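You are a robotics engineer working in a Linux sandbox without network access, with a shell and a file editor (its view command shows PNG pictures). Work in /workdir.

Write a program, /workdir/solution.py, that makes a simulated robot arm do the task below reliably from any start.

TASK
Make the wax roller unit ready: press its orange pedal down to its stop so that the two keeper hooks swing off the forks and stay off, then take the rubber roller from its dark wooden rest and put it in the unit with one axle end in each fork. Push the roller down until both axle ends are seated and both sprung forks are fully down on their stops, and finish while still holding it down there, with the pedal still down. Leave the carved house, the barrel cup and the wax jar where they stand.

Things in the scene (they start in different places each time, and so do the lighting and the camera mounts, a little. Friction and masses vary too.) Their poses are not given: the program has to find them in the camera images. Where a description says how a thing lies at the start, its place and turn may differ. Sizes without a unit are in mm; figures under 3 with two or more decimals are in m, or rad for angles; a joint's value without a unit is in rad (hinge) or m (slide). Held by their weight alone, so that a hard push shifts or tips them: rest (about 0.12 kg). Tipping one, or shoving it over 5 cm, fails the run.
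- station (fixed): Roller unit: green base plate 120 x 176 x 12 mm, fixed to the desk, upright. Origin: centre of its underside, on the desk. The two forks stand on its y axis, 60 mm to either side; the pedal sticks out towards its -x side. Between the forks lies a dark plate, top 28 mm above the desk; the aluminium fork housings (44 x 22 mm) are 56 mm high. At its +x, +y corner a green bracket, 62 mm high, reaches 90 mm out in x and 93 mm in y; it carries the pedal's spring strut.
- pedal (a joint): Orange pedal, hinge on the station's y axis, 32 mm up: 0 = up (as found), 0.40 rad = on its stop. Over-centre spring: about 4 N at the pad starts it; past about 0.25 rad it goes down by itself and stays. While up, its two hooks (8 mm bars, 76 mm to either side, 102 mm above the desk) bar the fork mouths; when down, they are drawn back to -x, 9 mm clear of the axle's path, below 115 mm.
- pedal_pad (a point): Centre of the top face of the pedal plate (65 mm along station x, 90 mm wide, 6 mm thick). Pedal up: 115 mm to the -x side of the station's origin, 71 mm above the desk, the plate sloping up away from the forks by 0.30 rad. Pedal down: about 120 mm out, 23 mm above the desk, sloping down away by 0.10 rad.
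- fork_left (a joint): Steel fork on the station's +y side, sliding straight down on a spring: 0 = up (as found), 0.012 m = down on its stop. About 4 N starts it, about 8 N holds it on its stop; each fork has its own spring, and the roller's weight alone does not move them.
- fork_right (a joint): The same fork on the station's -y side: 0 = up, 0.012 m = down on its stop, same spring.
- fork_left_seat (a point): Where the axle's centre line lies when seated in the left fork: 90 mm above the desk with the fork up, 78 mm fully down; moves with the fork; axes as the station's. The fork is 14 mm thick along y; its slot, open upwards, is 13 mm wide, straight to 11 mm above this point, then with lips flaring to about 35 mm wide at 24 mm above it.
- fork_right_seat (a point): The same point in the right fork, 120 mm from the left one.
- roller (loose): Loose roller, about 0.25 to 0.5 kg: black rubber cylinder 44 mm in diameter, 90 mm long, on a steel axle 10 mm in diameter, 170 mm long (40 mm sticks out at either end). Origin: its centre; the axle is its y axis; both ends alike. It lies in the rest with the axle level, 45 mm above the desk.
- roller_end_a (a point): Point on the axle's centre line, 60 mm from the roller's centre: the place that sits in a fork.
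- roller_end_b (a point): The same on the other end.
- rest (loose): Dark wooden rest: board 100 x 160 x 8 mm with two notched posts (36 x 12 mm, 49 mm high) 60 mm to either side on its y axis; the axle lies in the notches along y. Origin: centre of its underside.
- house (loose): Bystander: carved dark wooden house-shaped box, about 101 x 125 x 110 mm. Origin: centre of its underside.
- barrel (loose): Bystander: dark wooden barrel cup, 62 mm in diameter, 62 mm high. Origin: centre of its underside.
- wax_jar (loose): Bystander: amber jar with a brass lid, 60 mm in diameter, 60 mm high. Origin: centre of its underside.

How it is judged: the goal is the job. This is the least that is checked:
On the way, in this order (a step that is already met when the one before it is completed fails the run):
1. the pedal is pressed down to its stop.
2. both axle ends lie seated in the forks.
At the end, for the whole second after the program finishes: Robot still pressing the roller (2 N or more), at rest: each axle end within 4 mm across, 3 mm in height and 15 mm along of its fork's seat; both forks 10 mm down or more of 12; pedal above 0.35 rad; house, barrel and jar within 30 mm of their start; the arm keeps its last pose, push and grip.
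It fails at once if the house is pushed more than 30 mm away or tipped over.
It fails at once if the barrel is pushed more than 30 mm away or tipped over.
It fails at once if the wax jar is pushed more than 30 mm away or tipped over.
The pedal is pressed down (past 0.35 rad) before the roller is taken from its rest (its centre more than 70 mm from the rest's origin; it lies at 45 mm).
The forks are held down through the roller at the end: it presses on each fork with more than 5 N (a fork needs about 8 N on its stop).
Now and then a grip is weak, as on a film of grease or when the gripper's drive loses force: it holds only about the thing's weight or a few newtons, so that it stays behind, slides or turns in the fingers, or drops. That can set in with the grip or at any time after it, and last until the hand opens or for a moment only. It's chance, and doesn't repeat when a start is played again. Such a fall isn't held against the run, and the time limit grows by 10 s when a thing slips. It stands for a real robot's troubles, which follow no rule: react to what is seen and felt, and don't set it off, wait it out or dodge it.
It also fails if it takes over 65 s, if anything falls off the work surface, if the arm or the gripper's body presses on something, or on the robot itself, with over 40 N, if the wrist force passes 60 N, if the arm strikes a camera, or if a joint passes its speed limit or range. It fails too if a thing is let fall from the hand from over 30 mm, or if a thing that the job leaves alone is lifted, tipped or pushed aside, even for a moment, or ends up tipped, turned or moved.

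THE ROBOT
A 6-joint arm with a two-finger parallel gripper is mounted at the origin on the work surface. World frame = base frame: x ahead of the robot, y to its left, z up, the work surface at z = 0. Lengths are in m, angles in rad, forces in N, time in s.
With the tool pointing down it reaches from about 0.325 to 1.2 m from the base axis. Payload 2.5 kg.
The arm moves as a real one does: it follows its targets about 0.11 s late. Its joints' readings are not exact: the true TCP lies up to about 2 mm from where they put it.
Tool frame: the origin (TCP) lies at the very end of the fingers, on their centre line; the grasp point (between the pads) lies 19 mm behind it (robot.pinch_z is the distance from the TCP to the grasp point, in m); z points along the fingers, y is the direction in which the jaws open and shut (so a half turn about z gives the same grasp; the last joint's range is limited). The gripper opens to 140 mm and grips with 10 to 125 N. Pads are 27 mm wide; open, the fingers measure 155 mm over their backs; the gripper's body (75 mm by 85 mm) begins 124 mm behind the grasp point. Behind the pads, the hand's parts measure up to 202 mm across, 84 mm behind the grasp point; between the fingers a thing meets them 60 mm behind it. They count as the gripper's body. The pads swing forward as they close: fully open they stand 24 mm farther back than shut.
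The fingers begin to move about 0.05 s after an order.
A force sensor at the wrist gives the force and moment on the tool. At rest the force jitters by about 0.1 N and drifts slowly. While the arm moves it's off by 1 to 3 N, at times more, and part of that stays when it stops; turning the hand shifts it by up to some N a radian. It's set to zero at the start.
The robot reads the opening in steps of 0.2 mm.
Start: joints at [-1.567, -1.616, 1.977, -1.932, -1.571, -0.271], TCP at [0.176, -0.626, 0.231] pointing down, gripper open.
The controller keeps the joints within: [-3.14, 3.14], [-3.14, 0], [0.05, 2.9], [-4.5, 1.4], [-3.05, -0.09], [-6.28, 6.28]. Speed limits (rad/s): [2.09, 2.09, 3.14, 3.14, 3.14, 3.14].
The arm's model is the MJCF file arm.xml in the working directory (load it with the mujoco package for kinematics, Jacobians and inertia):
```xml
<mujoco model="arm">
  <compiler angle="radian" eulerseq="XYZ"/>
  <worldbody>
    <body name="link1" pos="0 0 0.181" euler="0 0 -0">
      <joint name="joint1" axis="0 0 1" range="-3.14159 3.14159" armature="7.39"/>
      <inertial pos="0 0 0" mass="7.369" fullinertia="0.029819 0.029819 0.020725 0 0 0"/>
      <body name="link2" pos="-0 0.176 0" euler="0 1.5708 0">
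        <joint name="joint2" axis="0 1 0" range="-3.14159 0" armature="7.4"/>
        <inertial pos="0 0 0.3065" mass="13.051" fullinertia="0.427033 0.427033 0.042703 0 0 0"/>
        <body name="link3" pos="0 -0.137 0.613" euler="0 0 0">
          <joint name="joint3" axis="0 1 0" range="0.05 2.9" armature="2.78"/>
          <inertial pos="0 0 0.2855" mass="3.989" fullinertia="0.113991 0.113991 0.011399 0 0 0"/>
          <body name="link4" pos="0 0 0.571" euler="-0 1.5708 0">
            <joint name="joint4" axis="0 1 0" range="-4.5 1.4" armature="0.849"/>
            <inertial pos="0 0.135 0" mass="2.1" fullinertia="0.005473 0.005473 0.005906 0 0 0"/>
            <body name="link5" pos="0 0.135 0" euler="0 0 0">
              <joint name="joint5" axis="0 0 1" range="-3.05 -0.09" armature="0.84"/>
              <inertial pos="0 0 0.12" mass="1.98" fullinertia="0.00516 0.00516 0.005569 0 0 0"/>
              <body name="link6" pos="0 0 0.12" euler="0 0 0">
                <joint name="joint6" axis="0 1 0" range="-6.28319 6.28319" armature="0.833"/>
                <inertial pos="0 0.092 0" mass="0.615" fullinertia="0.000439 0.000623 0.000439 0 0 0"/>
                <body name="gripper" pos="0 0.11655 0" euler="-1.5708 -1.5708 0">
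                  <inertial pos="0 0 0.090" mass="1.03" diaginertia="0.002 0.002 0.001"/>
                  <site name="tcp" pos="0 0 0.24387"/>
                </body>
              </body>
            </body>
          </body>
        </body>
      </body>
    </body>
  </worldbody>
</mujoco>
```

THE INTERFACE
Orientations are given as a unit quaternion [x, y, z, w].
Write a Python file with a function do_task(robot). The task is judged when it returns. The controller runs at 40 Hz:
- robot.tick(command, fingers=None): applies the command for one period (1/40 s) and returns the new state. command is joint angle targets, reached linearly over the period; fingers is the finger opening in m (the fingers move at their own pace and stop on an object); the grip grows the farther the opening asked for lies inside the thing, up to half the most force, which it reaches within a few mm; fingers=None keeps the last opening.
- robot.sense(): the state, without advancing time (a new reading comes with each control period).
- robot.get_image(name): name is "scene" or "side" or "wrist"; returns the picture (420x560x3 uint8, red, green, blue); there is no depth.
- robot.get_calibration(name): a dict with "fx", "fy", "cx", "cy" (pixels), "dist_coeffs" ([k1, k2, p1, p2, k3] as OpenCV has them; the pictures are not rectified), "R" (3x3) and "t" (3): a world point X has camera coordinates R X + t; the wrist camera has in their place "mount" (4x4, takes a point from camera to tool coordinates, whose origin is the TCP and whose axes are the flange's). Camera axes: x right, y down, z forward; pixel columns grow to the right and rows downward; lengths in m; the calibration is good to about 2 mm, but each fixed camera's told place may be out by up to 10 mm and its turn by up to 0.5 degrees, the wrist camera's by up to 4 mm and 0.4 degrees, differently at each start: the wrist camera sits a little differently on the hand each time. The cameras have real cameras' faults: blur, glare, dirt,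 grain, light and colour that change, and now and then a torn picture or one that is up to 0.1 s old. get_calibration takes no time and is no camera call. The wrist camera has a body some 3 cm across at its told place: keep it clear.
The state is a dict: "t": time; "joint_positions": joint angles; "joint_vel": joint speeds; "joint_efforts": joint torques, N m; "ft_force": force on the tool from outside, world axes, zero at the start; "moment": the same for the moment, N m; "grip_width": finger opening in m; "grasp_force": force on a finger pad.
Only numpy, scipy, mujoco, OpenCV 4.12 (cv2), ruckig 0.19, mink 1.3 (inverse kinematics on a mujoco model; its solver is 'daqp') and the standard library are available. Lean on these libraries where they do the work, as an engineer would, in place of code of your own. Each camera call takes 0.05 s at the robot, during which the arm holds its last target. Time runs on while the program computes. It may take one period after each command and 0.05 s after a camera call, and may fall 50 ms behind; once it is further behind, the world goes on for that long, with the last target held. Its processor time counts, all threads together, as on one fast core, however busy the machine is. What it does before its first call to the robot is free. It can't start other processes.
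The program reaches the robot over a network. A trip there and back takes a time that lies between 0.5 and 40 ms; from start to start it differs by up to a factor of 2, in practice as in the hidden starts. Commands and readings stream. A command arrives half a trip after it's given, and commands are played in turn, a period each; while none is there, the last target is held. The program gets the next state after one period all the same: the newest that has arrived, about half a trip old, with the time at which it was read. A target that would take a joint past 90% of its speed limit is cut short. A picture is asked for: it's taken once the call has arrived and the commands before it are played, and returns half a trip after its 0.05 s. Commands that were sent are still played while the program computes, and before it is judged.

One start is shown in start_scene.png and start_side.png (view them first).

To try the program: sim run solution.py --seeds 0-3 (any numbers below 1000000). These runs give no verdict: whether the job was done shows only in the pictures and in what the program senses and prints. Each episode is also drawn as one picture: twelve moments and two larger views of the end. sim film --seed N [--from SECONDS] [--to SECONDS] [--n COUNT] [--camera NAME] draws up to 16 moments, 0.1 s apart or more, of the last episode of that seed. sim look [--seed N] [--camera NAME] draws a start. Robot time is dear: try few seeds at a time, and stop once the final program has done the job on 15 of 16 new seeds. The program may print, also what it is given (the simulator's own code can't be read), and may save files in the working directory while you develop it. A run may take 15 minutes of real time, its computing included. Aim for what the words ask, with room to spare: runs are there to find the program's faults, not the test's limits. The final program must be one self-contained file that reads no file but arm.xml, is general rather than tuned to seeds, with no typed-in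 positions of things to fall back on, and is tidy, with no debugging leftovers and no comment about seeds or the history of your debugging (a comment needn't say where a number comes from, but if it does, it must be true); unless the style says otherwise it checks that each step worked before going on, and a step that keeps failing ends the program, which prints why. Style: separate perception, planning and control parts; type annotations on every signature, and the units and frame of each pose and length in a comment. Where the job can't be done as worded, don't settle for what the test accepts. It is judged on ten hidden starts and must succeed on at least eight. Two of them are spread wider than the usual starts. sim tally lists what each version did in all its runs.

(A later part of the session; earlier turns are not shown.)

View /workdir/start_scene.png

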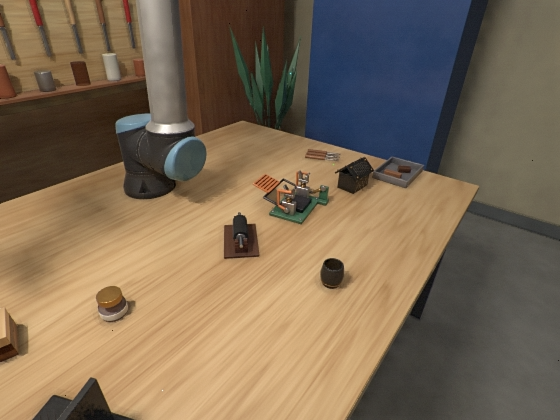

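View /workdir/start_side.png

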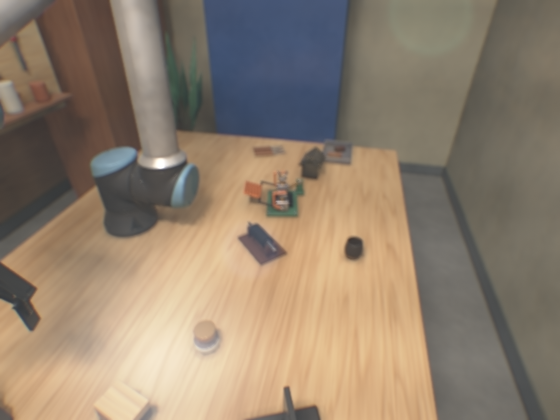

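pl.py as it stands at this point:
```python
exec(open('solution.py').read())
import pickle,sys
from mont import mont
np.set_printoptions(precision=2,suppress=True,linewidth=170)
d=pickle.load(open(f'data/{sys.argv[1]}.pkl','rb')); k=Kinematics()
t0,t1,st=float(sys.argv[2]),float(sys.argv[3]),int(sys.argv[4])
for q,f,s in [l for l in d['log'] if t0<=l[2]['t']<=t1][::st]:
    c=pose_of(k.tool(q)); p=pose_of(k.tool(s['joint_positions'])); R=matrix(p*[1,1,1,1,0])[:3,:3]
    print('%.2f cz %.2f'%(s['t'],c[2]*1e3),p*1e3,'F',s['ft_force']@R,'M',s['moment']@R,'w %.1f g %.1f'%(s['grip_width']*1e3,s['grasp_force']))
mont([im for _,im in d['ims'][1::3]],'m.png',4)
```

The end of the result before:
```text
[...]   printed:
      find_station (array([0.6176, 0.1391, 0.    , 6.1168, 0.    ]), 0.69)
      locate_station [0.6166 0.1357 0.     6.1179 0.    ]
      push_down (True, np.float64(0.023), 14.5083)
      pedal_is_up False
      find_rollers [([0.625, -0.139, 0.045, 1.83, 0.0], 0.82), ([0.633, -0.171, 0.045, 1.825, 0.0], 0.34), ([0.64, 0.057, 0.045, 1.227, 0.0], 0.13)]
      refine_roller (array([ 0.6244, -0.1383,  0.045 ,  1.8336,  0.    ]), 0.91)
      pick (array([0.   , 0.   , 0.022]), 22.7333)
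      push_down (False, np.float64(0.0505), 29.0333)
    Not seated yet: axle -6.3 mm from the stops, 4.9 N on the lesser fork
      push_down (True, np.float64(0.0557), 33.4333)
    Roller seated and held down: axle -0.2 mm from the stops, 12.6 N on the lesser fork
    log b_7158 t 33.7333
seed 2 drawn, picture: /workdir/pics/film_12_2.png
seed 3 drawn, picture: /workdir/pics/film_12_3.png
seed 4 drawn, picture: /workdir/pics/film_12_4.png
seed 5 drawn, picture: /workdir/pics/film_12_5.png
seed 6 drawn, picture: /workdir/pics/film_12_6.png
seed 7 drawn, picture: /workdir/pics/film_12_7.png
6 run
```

```bash
cd /workdir; python pl.py b_7158 22.3 34 5 | cut -c1-150; python pl.py b_9130 28.5 31 3
```

View /workdir/pics/film_12_7.png

```text
22.31 cz 23.00 [ 624.44 -138.29   23.   1833.55   -0.01] F [-0.36  1.26 -0.04] M [0.04 0.01 0.02] w 56.0 g 0.0
22.43 cz 23.00 [ 624.45 -138.29   23.   1833.55    0.  ] F [-0.47  1.21 -0.03] M [0.03 0.01 0.02] w 47.1 g 0.0
22.56 cz 23.00 [ 624.63 -138.4    23.25 1833.57    0.32] F [1.58 3.41 6.54] M [ 0.76 -0.6   0.02] w 41.3 g 61.2
22.68 cz 23.00 [ 624.64 -138.4    23.28 1833.57    0.34] F [1.2  3.21 6.01] M [ 0.66 -0.48  0.02] w 41.3 g 61.2
22.81 cz 23.79 [ 624.64 -138.39   23.3  1833.57    0.34] F [0.95 2.53 4.89] M [ 0.5  -0.37  0.01] w 41.3 g 61.2
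22.93 cz 36.12 [ 624.01 -138.09   25.9  1833.52   -0.72] F [-0.54  1.79 -4.25] M [ 0.04 -0.01  0.02] w 41.3 g 61.7
23.06 cz 56.60 [ 623.95 -138.06   40.19 1833.51   -0.96] F [-0.31  1.98 -3.75] M [0.03 0.02 0.02] w 41.3 g 61.7
23.18 cz 77.22 [ 624.26 -138.2    60.29 1833.54   -0.49] F [ 0.57  0.97 -2.37] M [0.03 0.03 0.02] w 41.3 g 61.7
23.31 cz 97.85 [ 624.34 -138.23   80.92 1833.55   -0.34] F [-0.43  2.31 -3.66] M [0.03 0.01 0.03] w 41.3 g 61.7
23.43 cz 118.40 [ 624.35 -138.24  101.55 1833.56   -0.31] F [-0.2   0.87 -2.73] M [0.03 0.02 0.02] w 41.3 g 61.7
23.56 cz 131.88 [ 624.48 -138.3   121.16 1833.57   -0.04] F [-0.43  1.91 -0.16] M [ 0.03 -0.02  0.01] w 41.3 g 61.7
23.68 cz 133.00 [ 624.69 -138.39  131.42 1833.59    0.47] F [-0.87  1.21 -1.26] M [0.02 0.01 0.02] w 41.3 g 61.7
23.81 cz 133.00 [ 624.39 -137.39  132.78 1832.01    0.03] F [-1.2   1.15 -3.01] M [0.07 0.2  0.02] w 41.3 g 61.7
23.93 cz 133.00 [ 624.05 -126.51  132.79 1814.19   -0.11] F [-2.99  2.42 -2.45] M [0.13 0.41 0.02] w 41.3 g 61.7
24.06 cz 133.00 [ 623.33  -98.11  132.77 1769.72   -0.2 ] F [-1.77  0.78 -3.04] M [0.06 0.16 0.02] w 41.3 g 61.7
24.18 cz 133.00 [ 622.31  -61.46  132.77 1713.22   -0.23] F [-2.11  0.11 -0.82] M [0.01 0.02 0.02] w 41.3 g 61.7
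24.31 cz 133.00 [ 621.23  -23.73  132.79 1654.61   -0.18] F [-0.9  -0.42  0.41] M [0.03 0.   0.03] w 41.3 g 61.7
24.43 cz 133.00 [ 620.14   14.06  132.79 1595.61   -0.12] F [-1.83  2.24 -1.32] M [0.05 0.02 0.02] w 41.3 g 61.7
24.56 cz 133.00 [ 619.05   51.85  132.8  1536.56   -0.07] F [-0.92  2.58 -2.  ] M [0.04 0.02 0.02] w 41.3 g 61.7
24.68 cz 133.00 [ 617.95   89.34  132.8  1478.01   -0.04] F [-0.82  2.63 -2.08] M [ 0.05 -0.09  0.02] w 41.3 g 61.7
24.81 cz 133.00 [ 616.91  119.98  132.8  1430.83   -0.12] F [ 1.65  2.21 -2.4 ] M [ 0.1  -0.37  0.01] w 41.3 g 61.7
24.93 cz 133.00 [ 616.38  133.39  132.78 1410.38   -0.09] F [ 1.07  0.97 -2.81] M [ 0.06 -0.22  0.  ] w 41.3 g 61.7
25.06 cz 133.00 [ 616.32  135.57  132.77 1406.35    0.03] F [-0.96  1.73 -2.5 ] M [ 0.05 -0.01  0.03] w 41.3 g 61.7
25.18 cz 133.00 [ 616.34  135.72  132.77 1405.64    0.05] F [-0.96  1.57 -2.29] M [0.04 0.01 0.03] w 41.3 g 61.7
25.31 cz 131.33 [ 616.37  135.72  132.67 1405.52    0.04] F [-0.87  1.4  -1.7 ] M [0.03 0.02 0.01] w 41.3 g 61.7
25.43 cz 125.86 [ 616.48  135.71  129.85 1405.5     0.01] F [-1.21  0.82 -1.99] M [0.04 0.   0.02] w 41.3 g 61.7
25.56 cz 120.36 [ 616.38  135.71  124.58 1405.49    0.04] F [-1.09  1.18 -2.34] M [ 0.03 -0.    0.02] w 41.3 g 61.7
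25.68 cz 114.86 [ 616.35  135.71  119.08 1405.49    0.05] F [-0.4   0.35 -2.  ] M [0.01 0.   0.01] w 41.3 g 61.7
25.81 cz 109.36 [ 616.35  135.71  113.58 1405.49    0.05] F [-0.31  1.46 -2.62] M [0.03 0.02 0.  ] w 41.3 g 61.7
25.93 cz 103.86 [ 616.35  135.71  108.08 1405.49    0.05] F [-0.46  1.95 -2.87] M [0.04 0.02 0.01] w 41.3 g 61.7
26.06 cz 98.36 [ 616.34  135.71  102.58 1405.49    0.05] F [-0.68  1.33 -2.35] M [0.04 0.01 0.02] w 41.3 g 61.7
26.18 cz 92.86 [ 616.34  135.71   97.08 1405.49    0.05] F [-0.65  1.24 -3.31] M [0.02 0.01 0.02] w 41.3 g 61.7
26.31 cz 87.36 [ 616.34  135.71   91.59 1405.49    0.05] F [-0.66  1.19 -2.17] M [0.03 0.01 0.01] w 41.3 g 61.7
26.43 cz 81.86 [ 616.34  135.71   86.09 1405.49    0.05] F [-0.38  1.01 -1.97] M [0.02 0.02 0.02] w 41.3 g 61.7
26.56 cz 76.36 [ 616.34  135.71   80.59 1405.49    0.05] F [-0.69  0.55 -3.03] M [0.02 0.01 0.01] w 41.3 g 61.7
26.68 cz 73.01 [ 616.3   135.71   75.27 1405.48    0.06] F [-0.62  0.7  -2.59] M [-0.01  0.03  0.02] w 41.3 g 61.7
26.81 cz 71.80 [ 616.24  135.71   72.73 1405.48    0.07] F [-0.18  1.71 -2.55] M [0.02 0.01 0.01] w 41.3 g 61.7
26.93 cz 70.30 [ 616.33  135.71   71.29 1405.49    0.05] F [-0.97  0.85 -2.68] M [0.03 0.01 0.02] w 41.3 g 61.7
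27.06 cz 68.80 [ 616.34  135.71   69.8  1405.49    0.05] F [-0.79  0.98 -2.45] M [0.04 0.01 0.02] w 41.3 g 61.7
27.18 cz 67.30 [ 616.37  135.7    68.34 1405.49    0.04] F [-1.65  4.14  5.76] M [1.11 0.2  0.02] w 41.3 g 62.4
27.31 cz 65.80 [ 616.46  135.7    67.1  1405.52    0.07] F [-1.75  5.42  6.27] M [1.61 0.33 0.  ] w 41.3 g 62.5
27.43 cz 64.32 [ 616.45  135.71   65.68 1405.52    0.07] F [-1.44  5.89  6.79] M [1.6  0.34 0.01] w 41.3 g 62.5
27.56 cz 62.91 [ 616.45  135.71   64.28 1405.52    0.06] F [-1.52  5.66  8.02] M [1.61 0.38 0.01] w 41.3 g 62.6
27.68 cz 61.59 [ 616.44  135.76   62.96 1405.54   -0.05] F [-1.13  5.39  8.48] M [1.51 0.11 0.01] w 41.3 g 63.6
27.81 cz 60.31 [ 616.43  135.79   61.7  1405.55   -0.09] F [-0.9   5.15  9.02] M [1.39 0.04 0.01] w 41.3 g 65.0
27.93 cz 59.10 [ 616.41  135.8    60.48 1405.55   -0.11] F [-1.2   4.5   8.66] M [1.31 0.03 0.01] w 41.3 g 66.5
28.06 cz 57.85 [ 616.4   135.81   59.27 1405.55   -0.12] F [-0.7   4.73  9.41] M [1.25 0.04 0.02] w 41.3 g 67.9
28.18 cz 56.66 [ 616.39  135.81   58.08 1405.55   -0.12] F [-0.82  5.04  9.75] M [1.19 0.03 0.03] w 41.3 g 69.4
28.31 cz 55.50 [ 616.38  135.81   56.93 1405.54   -0.13] F [-0.28  4.05  9.67] M [1.1  0.02 0.02] w 41.3 g 70.9
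28.43 cz 54.35 [ 616.37  135.82   55.8  1405.54   -0.14] F [-0.92  4.64  9.58] M [1.07 0.03 0.01] w 41.3 g 72.4
28.56 cz 53.22 [ 616.36  135.82   54.68 1405.54   -0.14] F [-0.3   4.36  9.91] M [1.01 0.01 0.01] w 41.3 g 73.9
28.68 cz 52.07 [ 616.36  135.82   53.57 1405.53   -0.15] F [-0.36  4.27  9.63] M [0.98 0.02 0.01] w 41.3 g 75.3
28.81 cz 50.95 [ 616.35  135.83   52.45 1405.53   -0.15] F [0.02 3.86 9.92] M [0.94 0.03 0.02] w 41.3 g 76.9
28.93 cz 49.84 [ 616.35  135.83   51.35 1405.53   -0.15] F [-0.69  3.76 10.52] M [0.92 0.02 0.01] w 41.3 g 78.4
29.06 cz 49.00 [ 616.34  135.83   50.28 1405.53   -0.16] F [-0.42  3.53 10.77] M [0.9  0.04 0.02] w 41.3 g 80.0
29.18 cz 49.00 [ 616.33  135.83   49.71 1405.52   -0.16] F [-0.5   3.27 10.52] M [0.82 0.02 0.01] w 41.3 g 80.7
29.31 cz 49.00 [ 616.34  135.83   49.65 1405.53   -0.16] F [-0.49  3.45 10.6 ] M [0.88 0.03 0.01] w 41.3 g 80.8
29.43 cz 50.51 [ 616.33  135.83   49.76 1405.52   -0.16] F [-0.23  2.77 10.31] M [ 0.69 -0.02  0.  ] w 41.3 g 80.8
29.56 cz 54.63 [ 616.27  135.83   52.08 1405.52   -0.16] F [-0.57  2.54  8.77] M [ 0.54 -0.05  0.02] w 41.3 g 80.6
29.68 cz 58.76 [ 616.26  135.84   55.96 1405.51   -0.16] F [-0.34  2.52  6.12] M [ 0.22 -0.1   0.03] w 41.3 g 80.4
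29.81 cz 59.09 [ 615.85  135.84   59.67 1405.5    -0.03] F [-0.78  1.87 -2.81] M [0.14 0.04 0.02] w 41.3 g 79.5
29.93 cz 59.09 [ 616.    135.84   59.42 1405.5    -0.  ] F [-0.54  1.17 -0.18] M [0.03 0.   0.01] w 46.1 g 0.0
30.06 cz 59.09 [ 616.09  135.83   59.11 1405.49    0.  ] F [-0.49  1.23  0.19] M [0.02 0.01 0.02] w 54.9 g 0.0
30.18 cz 59.09 [ 616.11  135.83   59.09 1405.49    0.  ] F [-0.58  1.29  0.21] M [0.03 0.02 0.02] w 63.6 g 0.0
30.31 cz 59.09 [ 616.11  135.83   59.09 1405.49   -0.  ] F [-0.52  1.38  0.07] M [0.05 0.01 0.02] w 66.0 g 0.0
30.43 cz 59.09 [ 616.11  135.83   59.09 1405.49   -0.  ] F [-0.61  1.41  0.13] M [0.04 0.01 0.02] w 66.0 g 0.0
30.56 cz 59.09 [ 616.12  135.83   59.09 1405.49   -0.  ] F [-0.57  1.35  0.16] M [0.04 0.01 0.02] w 66.0 g 0.0
30.68 cz 59.32 [ 616.11  135.83   59.09 1405.49    0.  ] F [-0.4   1.25  0.12] M [0.03 0.01 0.02] w 66.0 g 0.0
30.81 cz 63.07 [ 616.06  135.8    60.21 1405.47    0.03] F [-1.21  1.39 -0.28] M [0.05 0.01 0.03] w 66.0 g 0.0
30.93 cz 67.15 [ 616.32  135.73   63.87 1405.46    0.01] F [-0.82  0.78 -0.56] M [0.02 0.01 0.01] w 66.0 g 0.0
31.06 cz 68.00 [ 616.62  135.69   67.27 1405.48   -0.02] F [-0.75  0.62  0.22] M [0.02 0.02 0.01] w 66.0 g 0.0
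31.18 cz 68.00 [ 616.63  135.69   67.99 1405.49   -0.02] F [-0.78  0.94 -0.24] M [0.02 0.03 0.02] w 66.0 g 0.0
31.31 cz 68.00 [ 616.57  135.7    68.01 1405.49   -0.01] F [-0.65  1.01 -0.17] M [0.02 0.02 0.01] w 66.0 g 0.0
31.43 cz 68.00 [ 616.56  135.7    68.   1405.49   -0.  ] F [-0.78  1.   -0.25] M [0.02 0.02 0.01] w 62.9 g 0.0
31.56 cz 68.00 [ 616.56  135.7    68.   1405.49    0.  ] F [-0.78  0.84 -0.22] M [0.02 0.02 0.03] w 54.1 g 0.0
31.68 cz 68.00 [ 616.56  135.7    68.   1405.49   -0.  ] F [-0.73  0.88 -0.34] M [0.02 0.02 0.02] w 45.4 g 0.0
31.81 cz 68.00 [ 616.56  135.71   68.12 1405.52    0.02] F [-1.39  4.62  5.48] M [1.27 0.21 0.02] w 41.3 g 62.0
31.93 cz 68.00 [ 616.56  135.71   68.15 1405.52    0.02] F [-1.3  4.6  5.3] M [1.27 0.22 0.03] w 41.3 g 62.0
32.06 cz 66.80 [ 616.56  135.71   67.91 1405.53    0.03] F [-1.31  4.99  6.06] M [1.37 0.25 0.02] w 41.3 g 62.1
32.18 cz 65.30 [ 616.55  135.72   66.71 1405.53    0.02] F [-1.01  5.05  6.45] M [1.31 0.24 0.02] w 41.3 g 62.1
32.31 cz 63.80 [ 616.53  135.73   65.29 1405.53    0.  ] F [-0.71  5.3   7.61] M [1.31 0.24 0.03] w 41.3 g 62.2
32.43 cz 62.30 [ 616.52  135.73   63.85 1405.53   -0.01] F [-1.    5.02  8.29] M [1.31 0.23 0.02] w 41.3 g 62.3
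32.56 cz 60.80 [ 616.51  135.74   62.42 1405.53   -0.02] F [-0.88  5.42  8.7 ] M [1.33 0.25 0.03] w 41.3 g 62.3
32.68 cz 59.39 [ 616.5   135.75   61.   1405.53   -0.04] F [-1.33  4.85 10.45] M [1.3  0.24 0.02] w 41.3 g 62.4
32.81 cz 58.09 [ 616.48  135.76   59.68 1405.53   -0.05] F [-1.5   4.74 10.47] M [1.32 0.27 0.02] w 41.3 g 62.5
32.93 cz 56.84 [ 616.48  135.77   58.45 1405.53   -0.07] F [-1.11  4.92 11.47] M [1.32 0.26 0.03] w 41.3 g 62.5
33.06 cz 55.68 [ 616.46  135.78   57.28 1405.53   -0.08] F [-1.22  4.99 12.23] M [1.3  0.25 0.03] w 41.3 g 62.6
33.18 cz 54.60 [ 616.45  135.79   56.19 1405.53   -0.09] F [-1.35  4.75 12.84] M [1.27 0.25 0.03] w 41.3 g 62.7
33.31 cz 54.27 [ 616.61  135.79   55.74 1405.58   -0.06] F [-3.01 13.65 31.71] M [4.44 0.87 0.01] w 41.3 g 64.6
33.43 cz 54.30 [ 616.56  135.8    55.75 1405.58   -0.07] F [-2.7  10.8  29.24] M [3.52 0.8  0.01] w 41.3 g 64.3
33.56 cz 54.30 [ 616.5   135.81   55.78 1405.56   -0.1 ] F [-2.36  8.94 26.92] M [2.82 0.72 0.01] w 41.3 g 64.1
33.68 cz 54.30 [ 616.49  135.81   55.78 1405.55   -0.11] F [-2.5   9.1  26.95] M [2.79 0.7  0.01] w 41.3 g 64.1
28.51 cz 56.73 [ 567.21  -97.13   57.88 1495.07   -0.02] F [ 2.1   4.43 10.23] M [ 1.25 -1.16 -0.08] w 41.3 g 63.0
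28.58 cz 56.17 [ 567.21  -97.13   57.32 1495.08   -0.02] F [ 1.65  4.55 10.59] M [ 1.25 -1.18 -0.09] w 41.3 g 63.1
28.66 cz 55.63 [ 567.2   -97.14   56.78 1495.08   -0.01] F [ 2.    4.75 10.4 ] M [ 1.24 -1.21 -0.11] w 41.3 g 63.1
28.73 cz 55.08 [ 567.19  -97.14   56.25 1495.09   -0.01] F [ 1.96  4.78 10.35] M [ 1.23 -1.25 -0.1 ] w 41.3 g 63.1
28.81 cz 54.78 [ 567.29  -97.19   55.94 1495.11    0.12] F [ 4.5  11.05 25.51] M [ 3.48 -2.13 -0.11] w 41.3 g 64.6
28.88 cz 54.80 [ 567.33  -97.22   55.85 1495.16    0.23] F [ 5.28 13.   29.19] M [ 4.08 -2.44 -0.12] w 41.3 g 64.9
28.96 cz 54.84 [ 567.3   -97.22   55.86 1495.18    0.27] F [ 5.47 11.14 26.74] M [ 3.44 -2.41 -0.12] w 41.3 g 64.7
29.03 cz 54.83 [ 567.24  -97.21   55.89 1495.19    0.26] F [ 4.99  8.59 24.59] M [ 2.63 -2.35 -0.12] w 41.3 g 64.5
29.11 cz 54.80 [ 567.19  -97.21   55.91 1495.18    0.24] F [ 5.08  7.1  23.19] M [ 2.06 -2.34 -0.12] w 41.3 g 64.3
29.18 cz 54.75 [ 567.15  -97.21   55.92 1495.17    0.23] F [ 4.9   6.22 22.72] M [ 1.76 -2.36 -0.12] w 41.3 g 64.3
29.26 cz 54.69 [ 567.13  -97.21   55.91 1495.17    0.22] F [ 5.19  5.86 23.05] M [ 1.63 -2.44 -0.13] w 41.3 g 64.3
29.33 cz 54.65 [ 567.12  -97.21   55.9  1495.16    0.23] F [ 5.43  5.78 23.38] M [ 1.57 -2.5  -0.11] w 41.3 g 64.4
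29.41 cz 54.61 [ 567.11  -97.22   55.89 1495.16    0.24] F [ 5.59  5.5  23.9 ] M [ 1.51 -2.55 -0.11] w 41.3 g 64.4
29.48 cz 54.57 [ 567.1   -97.22   55.88 1495.17    0.25] F [ 5.7   5.25 24.14] M [ 1.42 -2.6  -0.11] w 41.3 g 64.4
29.56 cz 54.55 [ 567.09  -97.22   55.87 1495.17    0.25] F [ 5.95  4.99 24.24] M [ 1.33 -2.63 -0.11] w 41.3 g 64.4
29.63 cz 54.52 [ 567.08  -97.22   55.87 1495.18    0.25] F [ 6.01  4.5  24.23] M [ 1.25 -2.67 -0.11] w 41.3 g 64.4
29.71 cz 54.49 [ 567.07  -97.23   55.86 1495.18    0.26] F [ 5.87  4.49 24.49] M [ 1.19 -2.7  -0.1 ] w 41.3 g 64.4
29.78 cz 54.47 [ 567.07  -97.23   55.86 1495.19    0.26] F [ 6.11  4.2  24.58] M [ 1.14 -2.73 -0.11] w 41.3 g 64.5
29.86 cz 54.46 [ 567.06  -97.23   55.85 1495.18    0.26] F [ 6.2   4.45 24.75] M [ 1.11 -2.77 -0.12] w 41.3 g 64.5
29.93 cz 54.46 [ 567.06  -97.23   55.85 1495.19    0.26] F [ 6.26  4.43 24.83] M [ 1.09 -2.77 -0.11] w 41.3 g 64.5
30.01 cz 54.46 [ 567.06  -97.23   55.85 1495.19    0.27] F [ 6.3   4.3  24.84] M [ 1.09 -2.76 -0.11] w 41.3 g 64.5
30.08 cz 54.46 [ 567.06  -97.23   55.85 1495.19    0.27] F [ 6.28  4.05 24.75] M [ 1.09 -2.77 -0.11] w 41.3 g 64.5
```

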